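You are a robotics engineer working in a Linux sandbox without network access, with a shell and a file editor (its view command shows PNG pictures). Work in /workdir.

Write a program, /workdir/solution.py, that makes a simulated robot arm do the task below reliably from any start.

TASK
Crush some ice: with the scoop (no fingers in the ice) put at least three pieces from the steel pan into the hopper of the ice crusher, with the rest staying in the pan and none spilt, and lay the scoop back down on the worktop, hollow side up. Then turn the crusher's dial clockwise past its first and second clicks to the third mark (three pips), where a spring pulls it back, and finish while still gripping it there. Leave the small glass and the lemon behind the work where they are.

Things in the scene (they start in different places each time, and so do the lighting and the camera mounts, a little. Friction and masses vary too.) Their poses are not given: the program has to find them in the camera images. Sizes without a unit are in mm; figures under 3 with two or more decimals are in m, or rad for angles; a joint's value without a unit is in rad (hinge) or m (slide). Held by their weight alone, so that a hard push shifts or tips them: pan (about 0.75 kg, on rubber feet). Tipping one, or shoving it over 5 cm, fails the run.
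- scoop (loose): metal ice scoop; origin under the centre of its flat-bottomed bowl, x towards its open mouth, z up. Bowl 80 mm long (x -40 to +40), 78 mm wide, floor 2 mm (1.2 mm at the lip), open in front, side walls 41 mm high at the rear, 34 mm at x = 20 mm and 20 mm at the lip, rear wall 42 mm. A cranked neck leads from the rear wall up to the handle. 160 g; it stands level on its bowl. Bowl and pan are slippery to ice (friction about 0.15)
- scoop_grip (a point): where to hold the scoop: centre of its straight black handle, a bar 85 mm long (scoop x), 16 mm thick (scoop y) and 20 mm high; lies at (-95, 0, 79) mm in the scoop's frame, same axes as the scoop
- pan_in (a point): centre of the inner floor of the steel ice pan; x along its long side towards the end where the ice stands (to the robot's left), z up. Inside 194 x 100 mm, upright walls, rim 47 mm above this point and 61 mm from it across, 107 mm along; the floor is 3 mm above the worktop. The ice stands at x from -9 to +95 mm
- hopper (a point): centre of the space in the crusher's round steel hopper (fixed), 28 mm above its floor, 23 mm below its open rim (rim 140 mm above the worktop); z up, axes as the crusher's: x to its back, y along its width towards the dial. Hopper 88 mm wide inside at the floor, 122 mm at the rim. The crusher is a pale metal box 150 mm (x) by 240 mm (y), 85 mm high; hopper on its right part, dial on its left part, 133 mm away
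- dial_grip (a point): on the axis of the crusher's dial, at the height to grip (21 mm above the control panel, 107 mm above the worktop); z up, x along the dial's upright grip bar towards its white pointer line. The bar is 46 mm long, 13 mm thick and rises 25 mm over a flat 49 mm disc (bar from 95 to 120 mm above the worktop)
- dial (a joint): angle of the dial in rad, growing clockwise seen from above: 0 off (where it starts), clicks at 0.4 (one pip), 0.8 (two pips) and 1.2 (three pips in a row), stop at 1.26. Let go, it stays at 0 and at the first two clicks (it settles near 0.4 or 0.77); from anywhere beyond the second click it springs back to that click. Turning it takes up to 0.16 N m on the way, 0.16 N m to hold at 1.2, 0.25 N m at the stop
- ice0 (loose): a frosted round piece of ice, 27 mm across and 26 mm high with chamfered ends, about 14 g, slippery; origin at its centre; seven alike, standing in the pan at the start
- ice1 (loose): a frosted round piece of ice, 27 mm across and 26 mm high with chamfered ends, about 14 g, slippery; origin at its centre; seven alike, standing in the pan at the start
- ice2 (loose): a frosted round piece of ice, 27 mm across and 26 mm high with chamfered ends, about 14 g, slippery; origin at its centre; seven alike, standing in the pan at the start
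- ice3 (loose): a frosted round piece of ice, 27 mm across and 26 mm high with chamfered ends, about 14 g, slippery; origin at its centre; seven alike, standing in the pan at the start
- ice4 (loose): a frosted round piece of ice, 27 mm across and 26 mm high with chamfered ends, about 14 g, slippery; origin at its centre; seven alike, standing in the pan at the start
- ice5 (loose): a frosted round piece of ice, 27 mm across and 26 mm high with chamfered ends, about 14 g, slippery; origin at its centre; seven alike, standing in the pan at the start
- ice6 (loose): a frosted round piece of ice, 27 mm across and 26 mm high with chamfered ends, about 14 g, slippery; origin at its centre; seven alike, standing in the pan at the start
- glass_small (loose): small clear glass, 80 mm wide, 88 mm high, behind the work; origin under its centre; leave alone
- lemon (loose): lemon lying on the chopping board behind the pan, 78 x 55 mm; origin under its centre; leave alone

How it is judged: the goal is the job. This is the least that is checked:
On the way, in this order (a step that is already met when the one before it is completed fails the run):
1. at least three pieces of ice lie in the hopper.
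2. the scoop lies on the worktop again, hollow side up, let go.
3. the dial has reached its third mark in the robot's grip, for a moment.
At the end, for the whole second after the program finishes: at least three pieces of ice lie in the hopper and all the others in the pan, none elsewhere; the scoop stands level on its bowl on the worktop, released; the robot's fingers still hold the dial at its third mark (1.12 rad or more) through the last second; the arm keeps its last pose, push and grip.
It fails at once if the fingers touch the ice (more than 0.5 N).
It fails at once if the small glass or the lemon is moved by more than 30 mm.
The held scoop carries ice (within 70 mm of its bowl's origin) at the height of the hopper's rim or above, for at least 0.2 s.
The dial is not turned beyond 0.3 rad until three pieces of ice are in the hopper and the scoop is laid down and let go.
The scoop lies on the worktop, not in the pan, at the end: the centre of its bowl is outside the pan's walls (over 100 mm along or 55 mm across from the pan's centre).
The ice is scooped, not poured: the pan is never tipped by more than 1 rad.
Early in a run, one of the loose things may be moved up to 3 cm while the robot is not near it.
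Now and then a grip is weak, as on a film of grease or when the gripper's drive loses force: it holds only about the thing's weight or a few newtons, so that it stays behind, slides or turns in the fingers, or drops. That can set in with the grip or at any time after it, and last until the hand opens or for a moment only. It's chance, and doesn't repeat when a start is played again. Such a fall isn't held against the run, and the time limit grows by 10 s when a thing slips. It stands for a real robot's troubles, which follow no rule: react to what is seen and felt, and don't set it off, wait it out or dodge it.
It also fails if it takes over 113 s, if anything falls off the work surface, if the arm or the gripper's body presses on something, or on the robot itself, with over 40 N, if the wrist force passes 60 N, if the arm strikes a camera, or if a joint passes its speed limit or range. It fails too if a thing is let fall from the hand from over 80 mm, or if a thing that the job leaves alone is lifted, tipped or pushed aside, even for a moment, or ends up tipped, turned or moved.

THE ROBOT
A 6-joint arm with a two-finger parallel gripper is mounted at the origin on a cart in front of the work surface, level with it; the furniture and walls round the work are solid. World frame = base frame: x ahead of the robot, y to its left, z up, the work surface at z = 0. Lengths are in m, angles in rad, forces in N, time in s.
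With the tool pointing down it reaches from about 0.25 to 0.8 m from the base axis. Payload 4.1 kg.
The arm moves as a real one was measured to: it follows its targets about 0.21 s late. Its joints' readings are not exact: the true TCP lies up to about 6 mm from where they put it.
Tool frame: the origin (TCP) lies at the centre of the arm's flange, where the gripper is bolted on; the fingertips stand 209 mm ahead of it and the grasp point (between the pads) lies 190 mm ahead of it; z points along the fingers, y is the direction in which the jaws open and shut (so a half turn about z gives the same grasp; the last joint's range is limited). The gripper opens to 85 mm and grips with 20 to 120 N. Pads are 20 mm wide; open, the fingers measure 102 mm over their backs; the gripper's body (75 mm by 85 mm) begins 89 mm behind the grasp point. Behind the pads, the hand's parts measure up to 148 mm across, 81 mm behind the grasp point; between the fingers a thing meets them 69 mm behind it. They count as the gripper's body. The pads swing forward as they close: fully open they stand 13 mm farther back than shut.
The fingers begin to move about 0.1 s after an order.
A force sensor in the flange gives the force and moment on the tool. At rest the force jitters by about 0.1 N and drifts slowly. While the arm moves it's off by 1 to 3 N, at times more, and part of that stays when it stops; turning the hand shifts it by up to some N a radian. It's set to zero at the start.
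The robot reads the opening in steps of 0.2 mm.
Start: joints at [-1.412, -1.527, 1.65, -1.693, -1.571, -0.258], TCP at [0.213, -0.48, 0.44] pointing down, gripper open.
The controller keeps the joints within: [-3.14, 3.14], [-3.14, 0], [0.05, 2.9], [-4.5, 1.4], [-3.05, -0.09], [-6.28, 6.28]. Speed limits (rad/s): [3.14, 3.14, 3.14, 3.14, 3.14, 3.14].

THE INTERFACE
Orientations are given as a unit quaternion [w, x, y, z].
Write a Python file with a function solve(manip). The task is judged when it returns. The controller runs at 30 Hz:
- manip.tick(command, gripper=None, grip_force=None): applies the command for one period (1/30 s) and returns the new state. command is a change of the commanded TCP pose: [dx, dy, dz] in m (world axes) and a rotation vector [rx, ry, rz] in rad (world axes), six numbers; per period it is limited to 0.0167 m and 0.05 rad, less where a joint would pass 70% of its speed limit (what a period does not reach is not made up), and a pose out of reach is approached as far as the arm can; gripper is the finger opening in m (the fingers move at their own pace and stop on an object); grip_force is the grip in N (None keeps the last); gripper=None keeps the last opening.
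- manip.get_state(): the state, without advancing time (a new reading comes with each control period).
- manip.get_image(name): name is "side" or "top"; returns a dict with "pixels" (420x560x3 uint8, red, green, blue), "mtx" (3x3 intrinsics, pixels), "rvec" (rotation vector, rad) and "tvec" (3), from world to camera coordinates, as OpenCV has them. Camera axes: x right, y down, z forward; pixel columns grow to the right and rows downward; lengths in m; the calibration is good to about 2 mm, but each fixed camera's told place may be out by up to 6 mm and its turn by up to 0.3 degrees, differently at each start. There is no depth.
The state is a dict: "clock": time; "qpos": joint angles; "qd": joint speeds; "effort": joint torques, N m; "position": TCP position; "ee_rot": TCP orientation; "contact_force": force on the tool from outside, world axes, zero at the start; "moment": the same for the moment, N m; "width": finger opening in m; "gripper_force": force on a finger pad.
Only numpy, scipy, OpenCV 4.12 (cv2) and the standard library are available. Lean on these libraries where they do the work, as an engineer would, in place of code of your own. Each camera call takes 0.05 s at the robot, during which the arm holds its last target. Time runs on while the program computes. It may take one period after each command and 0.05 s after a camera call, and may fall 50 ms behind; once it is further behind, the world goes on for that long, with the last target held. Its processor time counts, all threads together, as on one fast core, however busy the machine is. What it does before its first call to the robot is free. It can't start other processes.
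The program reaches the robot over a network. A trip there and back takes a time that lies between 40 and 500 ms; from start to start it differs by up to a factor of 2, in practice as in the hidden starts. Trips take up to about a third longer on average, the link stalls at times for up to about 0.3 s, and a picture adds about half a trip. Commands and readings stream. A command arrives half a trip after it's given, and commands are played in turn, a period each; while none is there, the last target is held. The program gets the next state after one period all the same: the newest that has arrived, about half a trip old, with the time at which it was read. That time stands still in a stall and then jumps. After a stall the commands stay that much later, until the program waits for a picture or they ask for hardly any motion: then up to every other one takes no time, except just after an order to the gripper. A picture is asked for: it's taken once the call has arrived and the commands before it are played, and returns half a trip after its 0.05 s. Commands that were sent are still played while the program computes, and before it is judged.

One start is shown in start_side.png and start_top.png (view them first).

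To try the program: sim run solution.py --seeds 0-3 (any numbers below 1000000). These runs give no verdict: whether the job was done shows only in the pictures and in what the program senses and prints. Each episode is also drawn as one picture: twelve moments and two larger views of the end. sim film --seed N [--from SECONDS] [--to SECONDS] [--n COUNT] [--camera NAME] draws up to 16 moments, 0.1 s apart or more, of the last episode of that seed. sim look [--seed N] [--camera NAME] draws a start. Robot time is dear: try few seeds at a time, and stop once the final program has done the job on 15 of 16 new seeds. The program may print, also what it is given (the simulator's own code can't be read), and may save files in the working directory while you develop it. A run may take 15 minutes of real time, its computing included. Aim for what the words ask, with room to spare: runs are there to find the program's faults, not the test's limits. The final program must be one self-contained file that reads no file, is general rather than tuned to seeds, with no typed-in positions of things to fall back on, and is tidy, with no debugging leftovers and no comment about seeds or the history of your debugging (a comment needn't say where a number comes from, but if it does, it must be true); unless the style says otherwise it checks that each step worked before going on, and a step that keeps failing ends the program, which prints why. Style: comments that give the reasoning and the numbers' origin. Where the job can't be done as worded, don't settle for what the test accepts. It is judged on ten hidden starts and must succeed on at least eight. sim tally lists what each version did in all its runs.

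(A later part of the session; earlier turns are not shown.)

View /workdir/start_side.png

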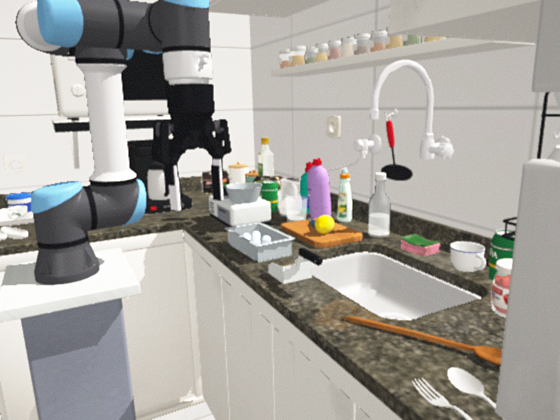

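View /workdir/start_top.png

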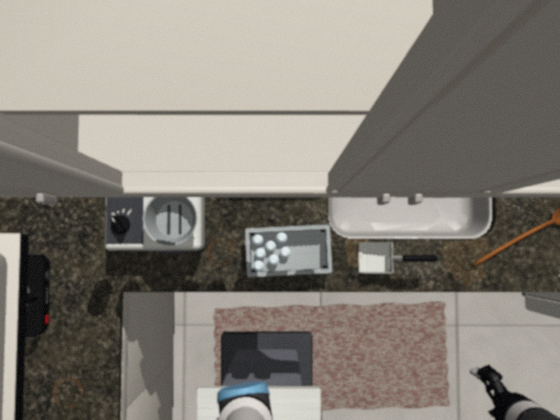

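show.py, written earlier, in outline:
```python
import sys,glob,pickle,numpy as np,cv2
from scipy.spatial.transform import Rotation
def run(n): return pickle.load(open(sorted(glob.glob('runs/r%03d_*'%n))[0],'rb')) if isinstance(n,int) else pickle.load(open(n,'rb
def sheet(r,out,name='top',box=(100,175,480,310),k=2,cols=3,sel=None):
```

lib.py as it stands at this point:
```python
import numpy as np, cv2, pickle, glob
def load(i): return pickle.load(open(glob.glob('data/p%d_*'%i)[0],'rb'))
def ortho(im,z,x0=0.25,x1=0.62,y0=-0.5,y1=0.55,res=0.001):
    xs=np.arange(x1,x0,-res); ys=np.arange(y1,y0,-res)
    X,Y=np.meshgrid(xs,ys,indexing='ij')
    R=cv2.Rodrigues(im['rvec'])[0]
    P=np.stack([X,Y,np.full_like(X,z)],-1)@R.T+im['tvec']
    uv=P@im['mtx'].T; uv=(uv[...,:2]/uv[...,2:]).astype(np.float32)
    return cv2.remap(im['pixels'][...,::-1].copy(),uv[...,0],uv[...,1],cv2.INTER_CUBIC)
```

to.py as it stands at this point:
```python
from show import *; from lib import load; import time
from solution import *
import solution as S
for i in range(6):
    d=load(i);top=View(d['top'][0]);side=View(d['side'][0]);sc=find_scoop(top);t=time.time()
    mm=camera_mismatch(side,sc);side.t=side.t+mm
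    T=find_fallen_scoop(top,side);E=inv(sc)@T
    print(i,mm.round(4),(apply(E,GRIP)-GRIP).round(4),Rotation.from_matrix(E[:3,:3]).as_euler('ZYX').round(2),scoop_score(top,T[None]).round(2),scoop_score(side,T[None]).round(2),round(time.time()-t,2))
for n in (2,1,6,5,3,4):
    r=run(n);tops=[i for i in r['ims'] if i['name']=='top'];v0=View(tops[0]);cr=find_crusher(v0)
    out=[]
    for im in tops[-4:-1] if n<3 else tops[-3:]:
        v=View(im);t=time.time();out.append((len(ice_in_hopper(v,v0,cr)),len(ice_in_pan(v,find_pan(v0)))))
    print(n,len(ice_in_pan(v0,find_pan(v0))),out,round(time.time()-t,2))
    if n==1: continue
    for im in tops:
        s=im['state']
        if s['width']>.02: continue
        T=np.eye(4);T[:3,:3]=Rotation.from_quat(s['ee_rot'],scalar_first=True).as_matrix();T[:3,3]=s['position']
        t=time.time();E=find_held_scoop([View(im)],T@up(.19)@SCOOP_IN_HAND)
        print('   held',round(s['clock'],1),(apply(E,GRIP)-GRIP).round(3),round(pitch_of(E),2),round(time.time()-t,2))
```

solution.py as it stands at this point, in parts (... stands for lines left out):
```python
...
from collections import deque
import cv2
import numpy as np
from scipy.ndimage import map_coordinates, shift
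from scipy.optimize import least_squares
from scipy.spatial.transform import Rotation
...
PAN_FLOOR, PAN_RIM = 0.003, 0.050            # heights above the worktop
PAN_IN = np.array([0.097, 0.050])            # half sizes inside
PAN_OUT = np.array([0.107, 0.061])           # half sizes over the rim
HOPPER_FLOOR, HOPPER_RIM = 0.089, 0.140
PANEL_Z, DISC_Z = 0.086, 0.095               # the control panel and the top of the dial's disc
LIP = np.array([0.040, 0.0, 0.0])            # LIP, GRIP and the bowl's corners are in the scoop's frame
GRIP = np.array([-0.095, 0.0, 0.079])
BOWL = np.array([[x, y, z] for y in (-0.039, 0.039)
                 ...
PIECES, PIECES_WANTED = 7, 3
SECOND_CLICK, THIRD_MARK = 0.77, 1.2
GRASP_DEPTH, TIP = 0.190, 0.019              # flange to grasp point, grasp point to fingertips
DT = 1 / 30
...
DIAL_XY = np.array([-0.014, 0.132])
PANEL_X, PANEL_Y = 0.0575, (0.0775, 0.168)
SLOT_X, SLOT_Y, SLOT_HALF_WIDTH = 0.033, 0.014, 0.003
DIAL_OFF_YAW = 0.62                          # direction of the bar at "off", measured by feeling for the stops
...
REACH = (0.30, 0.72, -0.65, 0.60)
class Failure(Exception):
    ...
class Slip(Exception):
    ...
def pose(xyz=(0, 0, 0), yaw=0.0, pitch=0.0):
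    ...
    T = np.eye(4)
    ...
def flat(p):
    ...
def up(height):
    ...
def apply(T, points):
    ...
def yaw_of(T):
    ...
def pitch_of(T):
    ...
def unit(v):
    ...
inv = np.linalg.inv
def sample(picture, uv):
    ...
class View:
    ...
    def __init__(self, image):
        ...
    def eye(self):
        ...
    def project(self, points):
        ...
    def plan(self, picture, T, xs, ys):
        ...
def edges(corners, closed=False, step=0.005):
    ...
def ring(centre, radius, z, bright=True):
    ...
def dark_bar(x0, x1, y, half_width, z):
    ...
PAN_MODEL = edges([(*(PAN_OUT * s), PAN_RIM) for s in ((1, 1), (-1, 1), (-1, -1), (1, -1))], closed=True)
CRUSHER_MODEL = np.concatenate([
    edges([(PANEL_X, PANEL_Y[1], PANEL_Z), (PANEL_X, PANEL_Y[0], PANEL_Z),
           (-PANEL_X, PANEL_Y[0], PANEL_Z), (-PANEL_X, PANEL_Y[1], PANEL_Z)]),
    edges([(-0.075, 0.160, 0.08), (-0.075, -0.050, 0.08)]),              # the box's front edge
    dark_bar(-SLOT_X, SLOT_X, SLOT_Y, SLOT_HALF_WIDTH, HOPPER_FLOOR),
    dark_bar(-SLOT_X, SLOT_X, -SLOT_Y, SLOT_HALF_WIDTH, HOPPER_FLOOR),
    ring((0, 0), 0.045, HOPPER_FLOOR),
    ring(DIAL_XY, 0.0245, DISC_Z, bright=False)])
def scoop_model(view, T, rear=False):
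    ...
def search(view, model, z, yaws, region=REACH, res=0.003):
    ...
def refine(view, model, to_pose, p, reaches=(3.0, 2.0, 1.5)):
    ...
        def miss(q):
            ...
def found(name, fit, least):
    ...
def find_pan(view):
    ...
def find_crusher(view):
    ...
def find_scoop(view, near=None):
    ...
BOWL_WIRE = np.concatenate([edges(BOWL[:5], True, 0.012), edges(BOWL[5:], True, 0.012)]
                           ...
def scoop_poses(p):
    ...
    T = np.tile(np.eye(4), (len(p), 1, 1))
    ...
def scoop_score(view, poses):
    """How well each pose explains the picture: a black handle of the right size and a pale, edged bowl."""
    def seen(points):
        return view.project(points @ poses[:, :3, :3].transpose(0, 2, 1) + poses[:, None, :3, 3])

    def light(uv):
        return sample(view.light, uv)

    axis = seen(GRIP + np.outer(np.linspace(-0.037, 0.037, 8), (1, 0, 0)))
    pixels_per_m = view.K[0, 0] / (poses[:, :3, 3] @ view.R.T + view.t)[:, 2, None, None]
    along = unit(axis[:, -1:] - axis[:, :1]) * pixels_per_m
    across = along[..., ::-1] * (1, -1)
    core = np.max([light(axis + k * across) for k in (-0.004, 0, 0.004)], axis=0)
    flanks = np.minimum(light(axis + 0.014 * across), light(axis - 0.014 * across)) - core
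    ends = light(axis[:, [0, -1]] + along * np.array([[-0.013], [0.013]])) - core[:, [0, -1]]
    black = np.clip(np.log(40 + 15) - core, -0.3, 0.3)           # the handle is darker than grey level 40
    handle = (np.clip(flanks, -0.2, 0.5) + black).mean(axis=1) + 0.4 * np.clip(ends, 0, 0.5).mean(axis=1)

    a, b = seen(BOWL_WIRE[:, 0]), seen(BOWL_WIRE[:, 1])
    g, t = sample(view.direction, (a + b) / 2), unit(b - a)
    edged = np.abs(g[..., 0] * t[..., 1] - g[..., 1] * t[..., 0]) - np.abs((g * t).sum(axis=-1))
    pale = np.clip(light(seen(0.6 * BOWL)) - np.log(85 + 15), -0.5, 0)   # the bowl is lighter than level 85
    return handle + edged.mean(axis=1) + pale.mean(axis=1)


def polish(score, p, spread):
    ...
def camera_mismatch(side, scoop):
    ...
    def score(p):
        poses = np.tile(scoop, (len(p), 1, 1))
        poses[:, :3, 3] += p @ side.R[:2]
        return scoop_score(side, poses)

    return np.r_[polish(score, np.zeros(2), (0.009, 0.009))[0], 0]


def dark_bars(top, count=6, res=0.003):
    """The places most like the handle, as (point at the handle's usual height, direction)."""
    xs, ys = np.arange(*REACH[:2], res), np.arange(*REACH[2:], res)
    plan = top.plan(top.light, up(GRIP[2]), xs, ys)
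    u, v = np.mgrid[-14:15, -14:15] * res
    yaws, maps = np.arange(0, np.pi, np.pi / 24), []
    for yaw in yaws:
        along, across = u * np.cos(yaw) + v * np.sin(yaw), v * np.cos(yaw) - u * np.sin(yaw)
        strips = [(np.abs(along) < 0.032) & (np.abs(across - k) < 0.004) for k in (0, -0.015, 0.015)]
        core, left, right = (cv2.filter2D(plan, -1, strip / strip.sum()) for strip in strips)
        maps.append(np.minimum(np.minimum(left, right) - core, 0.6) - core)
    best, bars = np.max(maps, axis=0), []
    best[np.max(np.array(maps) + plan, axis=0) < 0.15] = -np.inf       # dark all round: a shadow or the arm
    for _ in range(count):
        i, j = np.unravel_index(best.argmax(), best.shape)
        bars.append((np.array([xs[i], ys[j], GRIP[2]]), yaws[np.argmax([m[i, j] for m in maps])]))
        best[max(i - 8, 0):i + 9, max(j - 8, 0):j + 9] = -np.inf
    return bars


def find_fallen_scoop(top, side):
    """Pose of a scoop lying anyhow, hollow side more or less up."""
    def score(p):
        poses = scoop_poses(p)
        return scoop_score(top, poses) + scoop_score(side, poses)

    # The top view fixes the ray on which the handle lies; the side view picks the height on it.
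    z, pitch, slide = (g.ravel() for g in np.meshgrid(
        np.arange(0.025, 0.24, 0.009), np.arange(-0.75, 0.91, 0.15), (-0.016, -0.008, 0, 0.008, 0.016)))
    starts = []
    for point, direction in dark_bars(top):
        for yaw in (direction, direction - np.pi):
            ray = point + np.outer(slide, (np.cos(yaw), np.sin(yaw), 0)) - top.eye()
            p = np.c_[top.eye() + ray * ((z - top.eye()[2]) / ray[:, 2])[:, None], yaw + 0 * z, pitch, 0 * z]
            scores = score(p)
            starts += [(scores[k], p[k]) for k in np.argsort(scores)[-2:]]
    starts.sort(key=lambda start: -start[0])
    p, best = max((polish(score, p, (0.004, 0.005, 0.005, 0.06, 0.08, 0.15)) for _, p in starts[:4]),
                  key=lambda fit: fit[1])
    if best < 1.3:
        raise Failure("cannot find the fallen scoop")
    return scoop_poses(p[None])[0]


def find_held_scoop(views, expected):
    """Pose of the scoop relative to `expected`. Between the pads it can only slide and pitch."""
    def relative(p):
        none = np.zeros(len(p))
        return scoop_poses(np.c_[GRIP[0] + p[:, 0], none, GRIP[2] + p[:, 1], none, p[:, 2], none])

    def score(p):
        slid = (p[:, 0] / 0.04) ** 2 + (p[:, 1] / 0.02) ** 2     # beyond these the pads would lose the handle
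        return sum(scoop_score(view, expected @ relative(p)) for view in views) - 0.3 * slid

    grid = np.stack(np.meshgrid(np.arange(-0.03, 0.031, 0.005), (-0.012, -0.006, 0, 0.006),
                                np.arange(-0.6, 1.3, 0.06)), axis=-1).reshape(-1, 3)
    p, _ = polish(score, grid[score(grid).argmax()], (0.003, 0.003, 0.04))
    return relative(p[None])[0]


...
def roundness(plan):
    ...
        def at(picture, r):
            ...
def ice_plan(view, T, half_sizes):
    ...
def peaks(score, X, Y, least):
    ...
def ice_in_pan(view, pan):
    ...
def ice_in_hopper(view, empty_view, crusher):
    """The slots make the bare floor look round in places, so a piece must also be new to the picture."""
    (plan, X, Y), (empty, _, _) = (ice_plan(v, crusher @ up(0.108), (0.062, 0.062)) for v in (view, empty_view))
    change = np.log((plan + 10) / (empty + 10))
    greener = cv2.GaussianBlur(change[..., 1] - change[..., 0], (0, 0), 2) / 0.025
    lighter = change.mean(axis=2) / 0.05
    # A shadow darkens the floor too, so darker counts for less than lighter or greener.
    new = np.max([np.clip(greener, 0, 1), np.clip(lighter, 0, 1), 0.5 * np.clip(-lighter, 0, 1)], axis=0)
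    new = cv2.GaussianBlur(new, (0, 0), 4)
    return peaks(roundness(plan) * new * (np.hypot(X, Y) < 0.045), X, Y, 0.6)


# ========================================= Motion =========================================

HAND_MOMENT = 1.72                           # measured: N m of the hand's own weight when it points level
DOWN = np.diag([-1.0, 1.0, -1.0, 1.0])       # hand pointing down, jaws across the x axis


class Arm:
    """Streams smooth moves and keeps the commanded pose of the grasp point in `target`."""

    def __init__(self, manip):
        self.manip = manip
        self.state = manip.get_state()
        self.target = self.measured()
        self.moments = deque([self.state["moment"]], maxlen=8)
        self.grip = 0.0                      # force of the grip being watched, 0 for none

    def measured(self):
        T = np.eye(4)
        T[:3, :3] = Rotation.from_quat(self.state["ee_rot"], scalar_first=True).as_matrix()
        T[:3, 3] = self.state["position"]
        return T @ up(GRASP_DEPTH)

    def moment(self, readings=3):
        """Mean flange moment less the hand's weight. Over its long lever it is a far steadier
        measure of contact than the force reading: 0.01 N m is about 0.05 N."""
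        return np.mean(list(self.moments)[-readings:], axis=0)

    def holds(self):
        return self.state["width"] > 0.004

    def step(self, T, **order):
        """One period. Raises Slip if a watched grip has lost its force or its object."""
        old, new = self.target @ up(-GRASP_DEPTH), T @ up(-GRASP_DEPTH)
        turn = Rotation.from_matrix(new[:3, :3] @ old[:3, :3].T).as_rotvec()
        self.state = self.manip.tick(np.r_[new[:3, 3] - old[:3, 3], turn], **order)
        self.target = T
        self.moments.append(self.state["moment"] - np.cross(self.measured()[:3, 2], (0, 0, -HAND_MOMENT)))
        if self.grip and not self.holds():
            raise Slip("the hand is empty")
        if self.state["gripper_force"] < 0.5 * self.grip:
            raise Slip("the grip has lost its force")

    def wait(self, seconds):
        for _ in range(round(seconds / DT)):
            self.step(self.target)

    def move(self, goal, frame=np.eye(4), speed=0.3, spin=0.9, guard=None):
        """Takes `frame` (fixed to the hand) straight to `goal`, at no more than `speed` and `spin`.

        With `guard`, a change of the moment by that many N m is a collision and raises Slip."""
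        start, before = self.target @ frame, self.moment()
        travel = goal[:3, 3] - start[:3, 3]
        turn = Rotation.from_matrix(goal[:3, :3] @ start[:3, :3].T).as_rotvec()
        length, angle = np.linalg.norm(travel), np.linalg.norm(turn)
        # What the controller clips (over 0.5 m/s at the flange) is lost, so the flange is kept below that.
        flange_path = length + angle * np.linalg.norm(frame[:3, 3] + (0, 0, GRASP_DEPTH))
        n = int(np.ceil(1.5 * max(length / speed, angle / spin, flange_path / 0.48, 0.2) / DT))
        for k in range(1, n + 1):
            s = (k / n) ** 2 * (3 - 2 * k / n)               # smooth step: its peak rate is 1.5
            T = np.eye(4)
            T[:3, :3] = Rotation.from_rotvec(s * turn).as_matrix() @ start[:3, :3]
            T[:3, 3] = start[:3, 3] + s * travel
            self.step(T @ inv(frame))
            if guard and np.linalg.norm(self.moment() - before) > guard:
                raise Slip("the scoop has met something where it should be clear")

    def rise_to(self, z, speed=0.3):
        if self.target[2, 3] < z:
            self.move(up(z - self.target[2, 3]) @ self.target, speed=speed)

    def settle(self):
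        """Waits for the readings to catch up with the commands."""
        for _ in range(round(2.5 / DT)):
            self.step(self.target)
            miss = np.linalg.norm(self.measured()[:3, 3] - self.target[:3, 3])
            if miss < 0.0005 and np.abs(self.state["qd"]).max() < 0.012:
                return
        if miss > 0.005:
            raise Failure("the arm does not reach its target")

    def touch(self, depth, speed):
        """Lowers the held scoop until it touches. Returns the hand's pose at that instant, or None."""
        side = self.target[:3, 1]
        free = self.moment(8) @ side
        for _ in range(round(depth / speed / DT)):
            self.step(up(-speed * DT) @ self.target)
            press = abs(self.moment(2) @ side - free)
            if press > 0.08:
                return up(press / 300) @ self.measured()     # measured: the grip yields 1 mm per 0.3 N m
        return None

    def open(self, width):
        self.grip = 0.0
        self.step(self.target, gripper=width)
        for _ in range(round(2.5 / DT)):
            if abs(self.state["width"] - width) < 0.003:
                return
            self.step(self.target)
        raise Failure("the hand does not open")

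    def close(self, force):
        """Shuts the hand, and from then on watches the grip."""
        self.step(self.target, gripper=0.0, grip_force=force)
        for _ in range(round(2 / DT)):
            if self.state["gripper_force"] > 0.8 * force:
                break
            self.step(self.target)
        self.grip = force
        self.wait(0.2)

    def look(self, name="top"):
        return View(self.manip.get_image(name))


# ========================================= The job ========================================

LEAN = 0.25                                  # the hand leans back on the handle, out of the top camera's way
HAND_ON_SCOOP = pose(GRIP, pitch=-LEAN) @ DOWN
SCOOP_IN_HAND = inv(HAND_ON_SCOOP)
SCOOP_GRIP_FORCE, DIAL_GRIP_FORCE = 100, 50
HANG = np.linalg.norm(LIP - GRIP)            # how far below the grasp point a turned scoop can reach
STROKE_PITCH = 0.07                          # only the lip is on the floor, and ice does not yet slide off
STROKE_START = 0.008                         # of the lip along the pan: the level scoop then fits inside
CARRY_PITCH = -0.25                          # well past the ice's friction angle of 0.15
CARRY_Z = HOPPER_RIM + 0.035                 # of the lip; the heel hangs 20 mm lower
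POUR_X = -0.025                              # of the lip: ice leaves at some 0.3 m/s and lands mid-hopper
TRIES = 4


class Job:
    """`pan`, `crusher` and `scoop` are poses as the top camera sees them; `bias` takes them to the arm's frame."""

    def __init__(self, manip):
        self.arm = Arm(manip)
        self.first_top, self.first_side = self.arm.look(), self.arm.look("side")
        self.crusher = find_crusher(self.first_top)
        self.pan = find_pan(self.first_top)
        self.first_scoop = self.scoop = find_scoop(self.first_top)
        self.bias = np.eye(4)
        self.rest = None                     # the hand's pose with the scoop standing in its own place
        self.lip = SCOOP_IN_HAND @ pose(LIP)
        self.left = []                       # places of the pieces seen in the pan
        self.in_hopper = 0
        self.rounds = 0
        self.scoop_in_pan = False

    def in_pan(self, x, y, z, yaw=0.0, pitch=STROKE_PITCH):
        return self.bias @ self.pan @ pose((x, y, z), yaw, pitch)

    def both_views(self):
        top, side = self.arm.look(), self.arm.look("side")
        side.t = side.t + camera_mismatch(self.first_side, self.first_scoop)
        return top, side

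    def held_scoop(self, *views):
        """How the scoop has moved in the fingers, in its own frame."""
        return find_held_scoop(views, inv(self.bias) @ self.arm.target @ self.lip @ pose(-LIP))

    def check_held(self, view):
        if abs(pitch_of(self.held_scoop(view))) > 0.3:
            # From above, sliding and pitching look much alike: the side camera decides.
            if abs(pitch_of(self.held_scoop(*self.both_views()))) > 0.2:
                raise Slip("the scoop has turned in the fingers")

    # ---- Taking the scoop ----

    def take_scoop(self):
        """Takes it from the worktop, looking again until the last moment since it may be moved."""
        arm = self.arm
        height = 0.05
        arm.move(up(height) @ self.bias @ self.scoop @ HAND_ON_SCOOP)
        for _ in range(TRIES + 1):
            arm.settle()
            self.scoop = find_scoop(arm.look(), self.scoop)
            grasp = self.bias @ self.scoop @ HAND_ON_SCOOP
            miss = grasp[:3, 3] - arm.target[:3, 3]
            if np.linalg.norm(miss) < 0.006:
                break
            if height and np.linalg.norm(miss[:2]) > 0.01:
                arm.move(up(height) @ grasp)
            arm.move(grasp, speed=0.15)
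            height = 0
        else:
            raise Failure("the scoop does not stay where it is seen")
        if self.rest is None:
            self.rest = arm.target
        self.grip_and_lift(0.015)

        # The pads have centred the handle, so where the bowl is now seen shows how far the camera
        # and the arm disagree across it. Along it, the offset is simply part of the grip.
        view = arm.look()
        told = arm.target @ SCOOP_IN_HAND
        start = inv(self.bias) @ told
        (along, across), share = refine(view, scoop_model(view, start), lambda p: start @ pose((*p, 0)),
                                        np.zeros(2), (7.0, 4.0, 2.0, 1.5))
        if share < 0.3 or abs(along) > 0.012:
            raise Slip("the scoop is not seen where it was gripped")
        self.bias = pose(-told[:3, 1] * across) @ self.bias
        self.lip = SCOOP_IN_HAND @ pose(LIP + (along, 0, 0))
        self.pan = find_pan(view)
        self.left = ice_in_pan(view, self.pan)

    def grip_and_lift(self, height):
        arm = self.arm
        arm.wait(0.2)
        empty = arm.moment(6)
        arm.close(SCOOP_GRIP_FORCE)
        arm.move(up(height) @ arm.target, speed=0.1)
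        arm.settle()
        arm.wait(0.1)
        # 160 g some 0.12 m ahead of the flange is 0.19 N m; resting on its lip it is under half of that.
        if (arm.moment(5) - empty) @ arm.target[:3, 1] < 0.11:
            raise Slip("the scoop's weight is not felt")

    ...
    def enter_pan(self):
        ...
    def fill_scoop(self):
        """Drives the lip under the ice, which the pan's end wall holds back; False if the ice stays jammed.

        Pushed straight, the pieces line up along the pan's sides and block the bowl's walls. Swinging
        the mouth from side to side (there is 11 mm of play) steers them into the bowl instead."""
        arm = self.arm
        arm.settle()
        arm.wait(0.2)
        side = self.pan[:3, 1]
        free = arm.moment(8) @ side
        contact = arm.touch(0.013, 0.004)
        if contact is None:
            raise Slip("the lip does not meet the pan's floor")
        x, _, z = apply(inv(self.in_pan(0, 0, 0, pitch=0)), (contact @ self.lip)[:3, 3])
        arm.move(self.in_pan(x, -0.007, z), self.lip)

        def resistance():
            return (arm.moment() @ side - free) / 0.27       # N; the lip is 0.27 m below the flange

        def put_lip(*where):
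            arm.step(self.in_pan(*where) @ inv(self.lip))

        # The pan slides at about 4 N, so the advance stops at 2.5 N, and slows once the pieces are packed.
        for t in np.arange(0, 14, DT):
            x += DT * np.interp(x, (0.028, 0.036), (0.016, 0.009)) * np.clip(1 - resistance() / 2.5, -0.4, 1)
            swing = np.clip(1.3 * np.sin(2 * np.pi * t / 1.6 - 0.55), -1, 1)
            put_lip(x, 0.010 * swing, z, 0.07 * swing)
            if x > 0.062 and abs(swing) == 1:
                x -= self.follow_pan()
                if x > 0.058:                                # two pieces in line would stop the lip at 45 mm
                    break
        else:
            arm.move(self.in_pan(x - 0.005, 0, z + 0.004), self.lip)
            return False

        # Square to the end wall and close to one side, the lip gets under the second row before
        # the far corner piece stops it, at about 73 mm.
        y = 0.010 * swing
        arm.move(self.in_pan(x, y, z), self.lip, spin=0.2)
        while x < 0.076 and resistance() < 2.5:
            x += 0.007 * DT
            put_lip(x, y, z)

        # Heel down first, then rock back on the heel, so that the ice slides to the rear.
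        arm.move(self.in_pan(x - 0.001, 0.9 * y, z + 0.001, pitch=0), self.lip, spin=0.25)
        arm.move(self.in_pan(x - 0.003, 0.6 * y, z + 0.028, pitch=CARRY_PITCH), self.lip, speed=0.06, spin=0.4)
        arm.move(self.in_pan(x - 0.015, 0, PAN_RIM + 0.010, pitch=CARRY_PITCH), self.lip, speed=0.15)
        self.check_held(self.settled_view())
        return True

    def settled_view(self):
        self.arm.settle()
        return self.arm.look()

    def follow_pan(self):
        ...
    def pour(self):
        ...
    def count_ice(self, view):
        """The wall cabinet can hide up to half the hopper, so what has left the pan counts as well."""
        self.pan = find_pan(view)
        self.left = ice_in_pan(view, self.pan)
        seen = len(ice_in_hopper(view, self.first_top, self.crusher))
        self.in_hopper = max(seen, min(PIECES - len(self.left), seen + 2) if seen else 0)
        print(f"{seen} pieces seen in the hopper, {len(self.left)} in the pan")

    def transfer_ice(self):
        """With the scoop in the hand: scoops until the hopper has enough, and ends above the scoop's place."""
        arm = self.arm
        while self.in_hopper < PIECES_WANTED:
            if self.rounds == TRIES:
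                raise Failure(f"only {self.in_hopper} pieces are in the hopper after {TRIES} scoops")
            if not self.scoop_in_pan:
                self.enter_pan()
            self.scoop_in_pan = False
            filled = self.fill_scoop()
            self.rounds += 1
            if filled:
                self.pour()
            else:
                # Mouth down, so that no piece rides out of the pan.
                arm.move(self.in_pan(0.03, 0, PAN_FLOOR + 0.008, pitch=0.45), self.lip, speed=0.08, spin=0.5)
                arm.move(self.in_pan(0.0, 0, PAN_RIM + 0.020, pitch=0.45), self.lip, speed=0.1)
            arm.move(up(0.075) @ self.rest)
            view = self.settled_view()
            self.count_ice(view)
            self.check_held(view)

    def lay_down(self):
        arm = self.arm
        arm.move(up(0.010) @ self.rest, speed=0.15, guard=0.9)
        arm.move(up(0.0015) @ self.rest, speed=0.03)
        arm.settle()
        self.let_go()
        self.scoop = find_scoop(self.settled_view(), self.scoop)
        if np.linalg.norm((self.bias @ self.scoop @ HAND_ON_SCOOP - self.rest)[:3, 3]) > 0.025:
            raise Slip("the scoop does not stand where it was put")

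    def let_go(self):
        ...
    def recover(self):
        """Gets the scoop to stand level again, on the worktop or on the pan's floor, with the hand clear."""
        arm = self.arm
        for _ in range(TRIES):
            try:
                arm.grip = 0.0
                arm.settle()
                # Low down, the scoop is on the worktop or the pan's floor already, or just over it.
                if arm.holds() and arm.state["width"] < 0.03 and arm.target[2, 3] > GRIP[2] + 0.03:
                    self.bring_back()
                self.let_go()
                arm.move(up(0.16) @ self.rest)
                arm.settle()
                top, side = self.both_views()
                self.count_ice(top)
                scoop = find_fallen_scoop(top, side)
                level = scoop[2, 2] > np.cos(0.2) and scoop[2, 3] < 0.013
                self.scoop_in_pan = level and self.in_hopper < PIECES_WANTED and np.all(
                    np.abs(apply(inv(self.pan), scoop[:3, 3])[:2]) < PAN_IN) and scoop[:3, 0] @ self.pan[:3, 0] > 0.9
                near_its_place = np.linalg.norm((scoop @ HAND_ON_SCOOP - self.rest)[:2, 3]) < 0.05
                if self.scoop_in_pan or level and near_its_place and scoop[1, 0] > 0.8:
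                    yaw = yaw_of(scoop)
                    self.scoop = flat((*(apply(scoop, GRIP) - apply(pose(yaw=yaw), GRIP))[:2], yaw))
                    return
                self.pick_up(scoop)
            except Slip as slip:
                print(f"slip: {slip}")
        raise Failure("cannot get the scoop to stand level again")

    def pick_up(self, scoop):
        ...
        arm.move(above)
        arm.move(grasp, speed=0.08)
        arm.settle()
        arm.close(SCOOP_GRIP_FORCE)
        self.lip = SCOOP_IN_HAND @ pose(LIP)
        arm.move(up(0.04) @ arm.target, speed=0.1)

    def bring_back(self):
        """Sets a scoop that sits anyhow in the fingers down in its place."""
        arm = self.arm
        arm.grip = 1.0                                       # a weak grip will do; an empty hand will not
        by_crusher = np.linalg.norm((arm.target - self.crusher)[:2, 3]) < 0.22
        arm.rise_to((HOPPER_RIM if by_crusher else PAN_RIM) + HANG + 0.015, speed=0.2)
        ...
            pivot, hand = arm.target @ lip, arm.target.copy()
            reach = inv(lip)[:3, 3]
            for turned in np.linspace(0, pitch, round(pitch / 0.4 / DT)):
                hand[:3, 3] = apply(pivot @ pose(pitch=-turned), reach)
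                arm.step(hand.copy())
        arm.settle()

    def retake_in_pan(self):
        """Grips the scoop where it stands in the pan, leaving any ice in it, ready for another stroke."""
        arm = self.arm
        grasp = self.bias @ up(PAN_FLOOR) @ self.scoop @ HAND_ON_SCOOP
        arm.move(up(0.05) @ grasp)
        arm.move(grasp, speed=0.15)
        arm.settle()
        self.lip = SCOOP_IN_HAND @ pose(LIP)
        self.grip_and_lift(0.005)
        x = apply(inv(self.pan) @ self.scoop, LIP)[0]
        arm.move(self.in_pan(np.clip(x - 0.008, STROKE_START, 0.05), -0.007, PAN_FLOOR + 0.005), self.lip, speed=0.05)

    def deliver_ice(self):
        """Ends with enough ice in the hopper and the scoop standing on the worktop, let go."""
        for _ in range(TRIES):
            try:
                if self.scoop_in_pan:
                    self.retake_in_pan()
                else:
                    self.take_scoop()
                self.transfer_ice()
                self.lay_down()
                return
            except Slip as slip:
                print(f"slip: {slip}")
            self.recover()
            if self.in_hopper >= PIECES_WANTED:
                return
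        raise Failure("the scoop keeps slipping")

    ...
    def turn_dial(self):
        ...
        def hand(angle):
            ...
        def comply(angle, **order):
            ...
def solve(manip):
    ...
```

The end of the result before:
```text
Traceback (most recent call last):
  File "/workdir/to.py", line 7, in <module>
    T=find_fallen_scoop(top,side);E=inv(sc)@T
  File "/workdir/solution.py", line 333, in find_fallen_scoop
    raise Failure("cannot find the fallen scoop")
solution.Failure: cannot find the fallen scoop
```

```bash
cd /workdir; cat > to2.py <<'E'
from show import *; from lib import load; import time
from solution import *
for i in range(6):
    d=load(i);top=View(d['top'][0]);side=View(d['side'][0]);sc=find_scoop(top)
    mm=camera_mismatch(side,sc);side.t=side.t+mm
    g=apply(sc,GRIP)
    print(i,mm.round(4),scoop_score(top,sc[None]).round(2),scoop_score(side,sc[None]).round(2),g.round(3),sample(top.grey,top.project(g[None,None])),sample(side.grey,side.project(g[None,None])))
    print([(b[0][:2].round(2).tolist(),round(float(b[1]),2)) for b in dark_bars(top)])
E
python3 to2.py
```

```text
0 [0.0103 0.0054 0.    ] [1.23] [1.15] [ 0.454 -0.393  0.079] [[16.929523]] [[25.79812]]
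[([0.49, 0.57], 0.0), ([0.47, 0.57], 0.0), ([0.34, 0.57], 0.0), ([0.52, 0.57], 3.01), ([0.3, 0.57], 0.0), ([0.43, 0.57], 0.0)]
1 [-0.0047 -0.003   0.    ] [1.38] [0.92] [ 0.486 -0.404  0.079] [[17.02221]] [[34.97573]]
[([0.5, 0.57], 0.0), ([0.31, 0.57], 0.0), ([0.48, 0.57], 0.13), ([0.33, 0.57], 0.0), ([0.45, 0.57], 0.0), ([0.42, 0.57], 0.0)]
2 [-0.0038  0.0029  0.    ] [1.5] [1.18] [ 0.484 -0.384  0.079] [[19.058876]] [[31.118334]]
[([0.5, 0.57], 0.0), ([0.53, 0.57], 0.0), ([0.47, 0.57], 0.0), ([0.32, 0.57], 0.0), ([0.45, 0.57], 0.0), ([0.35, 0.57], 0.0)]
3 [-0.0026 -0.0014  0.    ] [1.44] [0.84] [ 0.472 -0.398  0.079] [[26.412651]] [[38.86022]]
[([0.5, 0.56], 0.0), ([0.52, 0.56], 0.0), ([0.47, 0.56], 0.0), ([0.3, 0.56], 0.0), ([0.34, 0.56], 0.0), ([0.43, 0.56], 0.0)]
4 [0.0094 0.003  0.    ] [1.43] [0.74] [ 0.454 -0.405  0.079] [[21.821716]] [[45.243202]]
[([0.48, 0.57], 0.0), ([0.51, 0.57], 0.0), ([0.44, 0.57], 0.0), ([0.32, 0.57], 0.13), ([0.35, 0.57], 3.01), ([0.42, 0.57], 0.0)]
5 [-0.0025 -0.0001  0.    ] [1.28] [0.95] [ 0.503 -0.412  0.079] [[21.22456]] [[20.528526]]
[([0.48, 0.56], 0.13), ([0.51, 0.57], 0.0), ([0.44, 0.56], 0.0), ([0.34, 0.56], 0.0), ([0.3, 0.56], 0.0), ([0.42, 0.56], 0.0)]
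```

```bash
cd /workdir; python3 - <<'E'
s=open('solution.py').read()
s=s.replace('''def dark_bars(top, count=6, res=0.003):
    """The places most like the handle, as (point at the handle's usual height, direction)."""
    xs, ys = np.arange(*REACH[:2], res), np.arange(*REACH[2:], res)''','''def dark_bars(top, region, count=7, res=0.003):
    """The places most like the handle, as (point at the handle's usual height, direction)."""
    xs, ys = np.arange(*region[:2], res), np.arange(*region[2:], res)''')
s=s.replace("def find_fallen_scoop(top, side):","def find_fallen_scoop(top, side, region):").replace("in dark_bars(top):","in dark_bars(top, region):")
s=s.replace("scoop = find_fallen_scoop(top, side)\n","scoop = find_fallen_scoop(top, side, (*REACH[:2], self.rest[1, 3] - 0.12, self.crusher[1, 3] + 0.10))\n")
s=s.replace("np.log(40 + 15) - core, -0.3, 0.3)           # the handle is darker than grey level 40","np.log(50 + 15) - core, -0.3, 0.3)           # the handle is darker than grey level 50")
open('solution.py','w').write(s)
E
sed -i 's/find_fallen_scoop(top,side)/find_fallen_scoop(top,side,(.3,.72,-.53,.3))/' to.py; OMP_NUM_THREADS=1 python3 to.py
```

```text
0 [0.01   0.0054 0.    ] [-0.0047 -0.     -0.0003] [ 0.04 -0.06 -0.05] [1.41] [1.35] 0.86
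1 [-0.0047 -0.003   0.    ] [-0.0048  0.0013 -0.0014] [ 0.   -0.06 -0.02] [1.55] [1.14] 0.8
2 [-0.0039  0.0027  0.    ] [-0.0018  0.0009  0.0006] [-0.01  0.    0.01] [1.65] [1.35] 0.8
3 [-0.0026 -0.0014  0.    ] [-0.0046 -0.0007 -0.0021] [-0.   -0.07 -0.  ] [1.64] [1.02] 0.8
4 [0.0094 0.003  0.    ] [-0.0046 -0.0008 -0.0019] [-0.01 -0.07  0.02] [1.6] [0.92] 0.8
5 [-0.0025 -0.0001  0.    ] [-0.0032 -0.0017 -0.0006] [ 0.02 -0.02 -0.01] [1.49] [1.06] 0.82
2 7 [(7, 4), (3, 1), (3, 1)] 0.34
   held 7.7 [-0.002  0.    -0.003] 0.01 0.06
   held 15.0 [0.015 0.    0.   ] 0.13 0.05
   held 24.4 [-0.001  0.     0.001] -0.05 0.05
   held 28.8 [ 0.001  0.    -0.   ] 0.02 0.06
   held 38.9 [-0.005  0.    -0.003] -0.03 0.06
   held 58.7 [-0.013  0.    -0.   ] -0.3 0.06
1 7 [(8, 7), (0, 7), (0, 7)] 0.34
6 7 [(3, 8), (5, 3), (4, 3)] 0.34
   held 7.2 [-0.006  0.     0.003] -0.15 0.05
   held 13.8 [-0.001  0.     0.001] -0.05 0.06
   held 26.9 [0.014 0.    0.004] -0.48 0.06
   held 30.2 [ 0.016  0.    -0.001] 0.16 0.05
   held 33.0 [ 0.002  0.    -0.002] 0.05 0.06
   held 41.6 [-0.005  0.     0.001] -0.1 0.06
5 7 [(6, 7), (9, 3), (4, 3)] 0.34
   held 7.0 [-0.005  0.    -0.001] -0.06 0.05
   held 20.0 [ 0.002  0.    -0.004] -0.56 0.05
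   held 22.9 [-0.001  0.    -0.002] -0.31 0.05
   held 25.4 [-0.003  0.    -0.004] -0.03 0.06
   held 33.4 [-0.006  0.    -0.   ] -0.09 0.05
3 7 [(1, 10), (3, 3), (3, 3)] 0.35
   held 7.6 [-0.005  0.     0.002] -0.09 0.05
   held 20.3 [-0.005  0.    -0.   ] -0.16 0.05
   held 23.4 [ 0.005  0.    -0.001] -0.64 0.06
   held 25.8 [0.011 0.    0.   ] 0.31 0.05
   held 33.5 [ 0.018  0.    -0.001] 0.19 0.05
4 1 [(4, 7), (7, 2), (4, 2)] 0.34
   held 6.2 [-0.002  0.    -0.   ] -0.06 0.06
   held 19.8 [ 0.005  0.    -0.001] 0.73 0.05
   held 23.2 [ 0.003  0.    -0.003] -0.43 0.06
   held 25.5 [-0.005  0.    -0.004] -0.08 0.05
   held 33.7 [-0.003  0.    -0.003] -0.04 0.06
```

```bash
cd /workdir; python3 - <<'E'
s=open('solution.py').read()
s=s.replace("""    change = np.log((plan + 10) / (empty + 10))
""","""    change = np.log((plan + 10) / (empty + 10))
    change -= np.median(change, axis=(0, 1))                     # the exposure shifts as the arm comes into view
""")
s=s.replace("np.linspace(-0.037, 0.037, 8)","np.linspace(-0.040, 0.034, 8)")
s=s.replace('''    """Pose of the scoop relative to `expected`. Between the pads it can only slide and pitch."""''','''    """Pose of the scoop relative to `expected`; between the pads it can only slide and pitch.

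    Also returns by how much that pose outscores the best one that has not turned."""''')
s=s.replace('''    p, _ = polish(score, grid[score(grid).argmax()], (0.003, 0.003, 0.04))
    return relative(p[None])[0]''','''    scores = score(grid)
    p, _ = polish(score, grid[scores.argmax()], (0.003, 0.003, 0.04))
    return relative(p[None])[0], scores.max() - scores[grid[:, 2] < 0.2].max()''')
open('solution.py','w').write(s)
E
cat > to3.py <<'E'
from show import *; from lib import load; import time
from solution import *
def hand(s):
    T=np.eye(4);T[:3,:3]=Rotation.from_quat(s['ee_rot'],scalar_first=True).as_matrix();T[:3,3]=s['position'];return T@up(.19)
for n,ac in ((2,-.0045),(1,0),(6,-.0065),(5,-.0018),(3,.0036),(4,-.0027)):
    r=run(n);tops=[i for i in r['ims'] if i['name']=='top'];v0=View(tops[0]);cr=find_crusher(v0)
    print(n,[(len(ice_in_hopper(View(im),v0,cr)),len(ice_in_pan(View(im),find_pan(v0)))) for im in tops])
    if n==1: continue
    for k,im in enumerate(r['ims']):
        s=im['state']
        if s['width']>.02 or im['name']!='top' or s['clock']<22 or s['clock']>45: continue
        X=pose((-ac,0,0))@hand(s)@SCOOP_IN_HAND
        vs=[[View(im)]]
        if r['ims'][k+1]['name']=='side': vs.append([View(im),View(r['ims'][k+1])])
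        for v in vs:
            E,m=find_held_scoop(v,X)
            # pretend the scoop has turned by 0.5
            X2=X@pose(GRIP)@pose(pitch=-.5)@pose(-GRIP);E2,m2=find_held_scoop(v,X2)
            print('   held',len(v),round(s['clock'],1),round(pitch_of(E),2),round(m,2),'| turned',round(pitch_of(E2),2),round(m2,2))
E
python3 to3.py
```

```text
2 [(0, 7), (0, 7), (0, 7), (0, 7), (0, 8), (0, 6), (0, 4), (3, 1), (3, 1), (5, 2)]
   held 1 24.4 -0.05 0.0 | turned -0.63 0.0
   held 1 28.8 0.78 0.12 | turned -0.7 0.0
   held 2 28.8 0.76 0.16 | turned -0.71 0.0
   held 1 38.9 0.03 0.0 | turned 0.53 0.27
1 [(0, 7), (0, 7), (0, 7), (0, 7), (0, 7), (0, 10), (0, 7), (0, 7), (0, 7), (0, 7)]
6 [(0, 7), (0, 7), (0, 7), (0, 7), (0, 7), (0, 7), (0, 7), (0, 7), (0, 7), (0, 8), (4, 3), (4, 3)]
   held 1 26.9 0.41 0.06 | turned 1.24 0.02
   held 1 30.2 0.93 0.02 | turned -0.56 0.0
   held 1 33.0 0.95 0.09 | turned 1.23 0.16
   held 2 33.0 0.01 0.0 | turned 0.51 0.33
   held 1 41.6 -0.12 0.0 | turned 0.38 0.12
5 [(0, 7), (0, 7), (0, 7), (0, 7), (0, 7), (0, 7), (0, 7), (4, 3), (4, 3)]
   held 1 22.9 0.73 0.05 | turned 0.97 0.03
   held 1 25.4 0.02 0.0 | turned -0.71 0.0
   held 2 25.4 -0.03 0.0 | turned 0.47 0.56
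   held 1 33.4 -0.1 0.0 | turned 0.4 0.17
3 [(0, 7), (0, 7), (0, 7), (0, 7), (0, 7), (0, 7), (0, 7), (0, 10), (3, 3), (3, 3)]
   held 1 23.4 -0.58 0.0 | turned -0.6 0.0
   held 1 25.8 0.08 0.0 | turned 0.58 0.02
   held 2 25.8 0.1 0.0 | turned 0.58 0.32
   held 1 33.5 0.08 0.0 | turned 0.58 0.07
4 [(0, 1), (0, 1), (0, 1), (0, 1), (0, 5), (0, 7), (0, 7), (4, 2), (4, 2)]
   held 1 23.2 -0.78 0.0 | turned -0.29 0.0
   held 1 25.5 0.03 0.0 | turned -0.59 0.0
   held 2 25.5 0.04 0.0 | turned 0.54 0.64
   held 1 33.7 0.02 0.0 | turned 0.52 0.17
```

```bash
cd /workdir; python3 - <<'E'
s=open('solution.py').read()
a=s.index("    def both_views(self):"); b=s.index("    # ---- Taking the scoop")
s=s[:a]+'''    def both_views(self):
        self.arm.settle()
        top, side = self.arm.look(), self.arm.look("side")
        side.t = side.t + self.side_mismatch
        return top, side

    def held_scoop(self, views):
        return find_held_scoop(views, inv(self.bias) @ self.arm.target @ self.lip @ pose(-LIP))

    def check_held(self, views):
        """A greasy grip keeps its force, so only the cameras show that the scoop has turned in it."""
        moved, margin = self.held_scoop(views)
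        if margin > 0.15:
            raise Slip(f"the scoop has turned {pitch_of(moved):.1f} rad in the fingers")

'''+s[b:]
s=s.replace('''        self.first_top, self.first_side = self.arm.look(), self.arm.look("side")
''','''        self.first_top, side = self.arm.look(), self.arm.look("side")
''')
s=s.replace('''        self.first_scoop = self.scoop = find_scoop(self.first_top)
''','''        self.scoop = find_scoop(self.first_top)
        self.side_mismatch = camera_mismatch(side, self.scoop)
''')
s=s.replace('''        self.left = []                       # places of the pieces seen in the pan
''','''        self.left = ice_in_pan(self.first_top, self.pan)
        self.seen_at_first = min(len(self.left), PIECES)     # in glaring light not all of them show
''')
s=s.replace("        self.left = ice_in_pan(view, self.pan)\n\n    def grip_and_lift","        self.left = ice_in_pan(view, self.pan)\n\n    def grip_and_lift")
s=s.replace("min(PIECES - len(self.left), seen + 2)","min(self.seen_at_first - len(self.left), seen + 2)")
s=s.replace('''        self.check_held(self.settled_view())
        return True

    def settled_view(self):
        self.arm.settle()
        return self.arm.look()
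''','''        self.check_held(self.both_views())
        return True
''')
s=s.replace('''            view = self.settled_view()
            self.count_ice(view)
            self.check_held(view)
''','''            views = self.both_views()
            self.count_ice(views[0])
            self.check_held(views)
''')
s=s.replace("        self.scoop = find_scoop(self.settled_view(), self.scoop)\n","        arm.settle()\n        self.scoop = find_scoop(arm.look(), self.rest @ SCOOP_IN_HAND)\n")
s=s.replace("""                arm.settle()
                top, side = self.both_views()""","""                top, side = self.both_views()""")
s=s.replace("""        arm.settle()
        lip = self.lip @ pose(-LIP) @ self.held_scoop(*self.both_views()) @ pose(LIP)
""","""        moved, _ = self.held_scoop(self.both_views())
        lip = self.lip @ pose(-LIP) @ moved @ pose(LIP)
""")
open('solution.py','w').write(s)
E
cat > log.py <<'E'

import pickle, os
class Spy:
    def __init__(s,m): s.m=m; s.log=[]; s.ims=[]; s.marks=[]; s.inj=[list(i) for i in INJ]; s.act=None
    def tick(s,c,**k):
        n=len(s.log)
        if s.act is None and s.inj:
            name,delay,dur,w,grease=s.inj[0]
            ks=[q for q,t in s.marks if t==name and q>=getattr(s,'last',0)]
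            if ks and n>=ks[0]+delay*30: s.act=(n+dur*30,grease); s.inj.pop(0); k=dict(k,gripper=w); s.w=w; s.last=n+1; print('INJECT',name,round(n/30,1)); s.mark('INJ')
        elif s.act:
            if (k.get('gripper') or 0)>.02: s.act=None
            elif n>=s.act[0]: s.act=None; k=dict(k,gripper=0.0)
            else: k=dict(k,gripper=s.w)
        if s.act and s.act[1]: s.fake=n+25
        st=s.m.tick(c,**k)
        if n<getattr(s,'fake',0) and st['width']>.004: st=dict(st,gripper_force=100.)
        s.log.append(dict(st,cmd=np.array(c),**k)); return st
    def get_state(s): return s.m.get_state()
    def get_image(s,n):
        im=s.m.get_image(n); s.ims.append(dict(im,name=n,k=len(s.log),state=s.m.get_state())); return im
    def mark(s,t): s.marks.append((len(s.log),t))
def _wrap(name):
    f=getattr(Job,name)
    def g(self,*a,**k):
        self.arm.manip.mark(name)
        if name in('recover','pick_up','bring_back','retake_in_pan','turn_dial'): print('>',name,round(self.arm.state['clock'],1))
        return f(self,*a,**k)
    setattr(Job,name,g)
for _n in 'take_scoop enter_pan fill_scoop follow_pan check_held pour lay_down recover pick_up bring_back retake_in_pan turn_dial'.split(): _wrap(_n)
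def _show(name):
    f=globals()[name]
    def g(*a):
        r=f(*a); T=r[0] if isinstance(r,tuple) else r
        print(name,apply(T,GRIP).round(3),Rotation.from_matrix(T[:3,:3]).as_euler('ZYX').round(2),round(r[1],2) if isinstance(r,tuple) else ''); return r
    globals()[name]=g
_show('find_fallen_scoop');_show('find_held_scoop')
_solve=solve
def solve(m):
    spy=Spy(m)
    try: _solve(spy)
    finally:
        name='runs/%s_%d.pkl'%(TAG,abs(spy.ims[0]['tvec'][0])*1e5)
        pickle.dump(dict(log=spy.log,ims=spy.ims,marks=spy.marks),open(name,'wb')); print(name)
E
cat > go.sh <<'E'
#!/bin/bash
# go.sh tag seeds inj
(cat solution.py; echo "TAG='$1'; INJ=${3:-[]}"; cat log.py) > t_$1.py; sim run t_$1.py --seeds $2
E
chmod +x go.sh
./go.sh a 6 "[('fill_scoop',5,99,.0162,0),('turn_dial',10,99,.0145,0)]"; ./go.sh b 7 "[('enter_pan',2.2,99,.0162,0)]"
```

```text
seed 6: stopped at 113.01 s: out of time (113.01 s, 3.52 s of it while the program computed)
  peaks (forces smoothed over 0.04 s; joint_speed as a share of its limit): {'wrist_N': 6.88, 'joint_speed': 0.26}
  printed:
    INJECT fill_scoop 15.4
    slip: the grip has lost its force
    > recover 19.0
    0 pieces seen in the hopper, 5 in the pan
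    find_fallen_scoop [ 0.559 -0.19   0.084] [1.48 0.01 0.07] 
    > retake_in_pan 23.2
    slip: the scoop's weight is not felt
    > recover 29.8
    0 pieces seen in the hopper, 4 in the pan
    find_fallen_scoop [ 0.56  -0.191  0.084] [ 1.48  0.01 -0.07] 
    > retake_in_pan 33.2
    find_held_scoop [-0.092  0.     0.081] [0.   0.01 0.  ] 0.0
    0 pieces seen in the hopper, 5 in the pan
    find_held_scoop [-0.098  0.     0.076] [ 0.   -0.02  0.  ] 0.0
    find_held_scoop [-0.092  0.     0.08 ] [0.   0.02 0.  ] 0.0
    0 pieces seen in the hopper, 4 in the pan
    find_held_scoop [-0.092  0.     0.079] [0.   0.03 0.  ] 0.0
    runs/a_6193.pkl
seed 6 drawn, picture: /workdir/pics/film_14_6.png
1 run
seed 7: ran (16.17 s, 0.86 s of it while the program computed)
  peaks (forces smoothed over 0.04 s; joint_speed as a share of its limit): {'wrist_N': 3.3, 'joint_speed': 0.3}
  printed:
    INJECT enter_pan 8.8
    slip: the grip has lost its force
    > recover 12.5
    > bring_back 13.4
    slip: the grip has lost its force
    > bring_back 13.8
    slip: the grip has lost its force
    > bring_back 14.2
    slip: the grip has lost its force
    > bring_back 14.6
    slip: the grip has lost its force
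    stopped: cannot get the scoop to stand level again
    runs/b_5348.pkl
seed 7 drawn, picture: /workdir/pics/film_15_7.png
1 run
```

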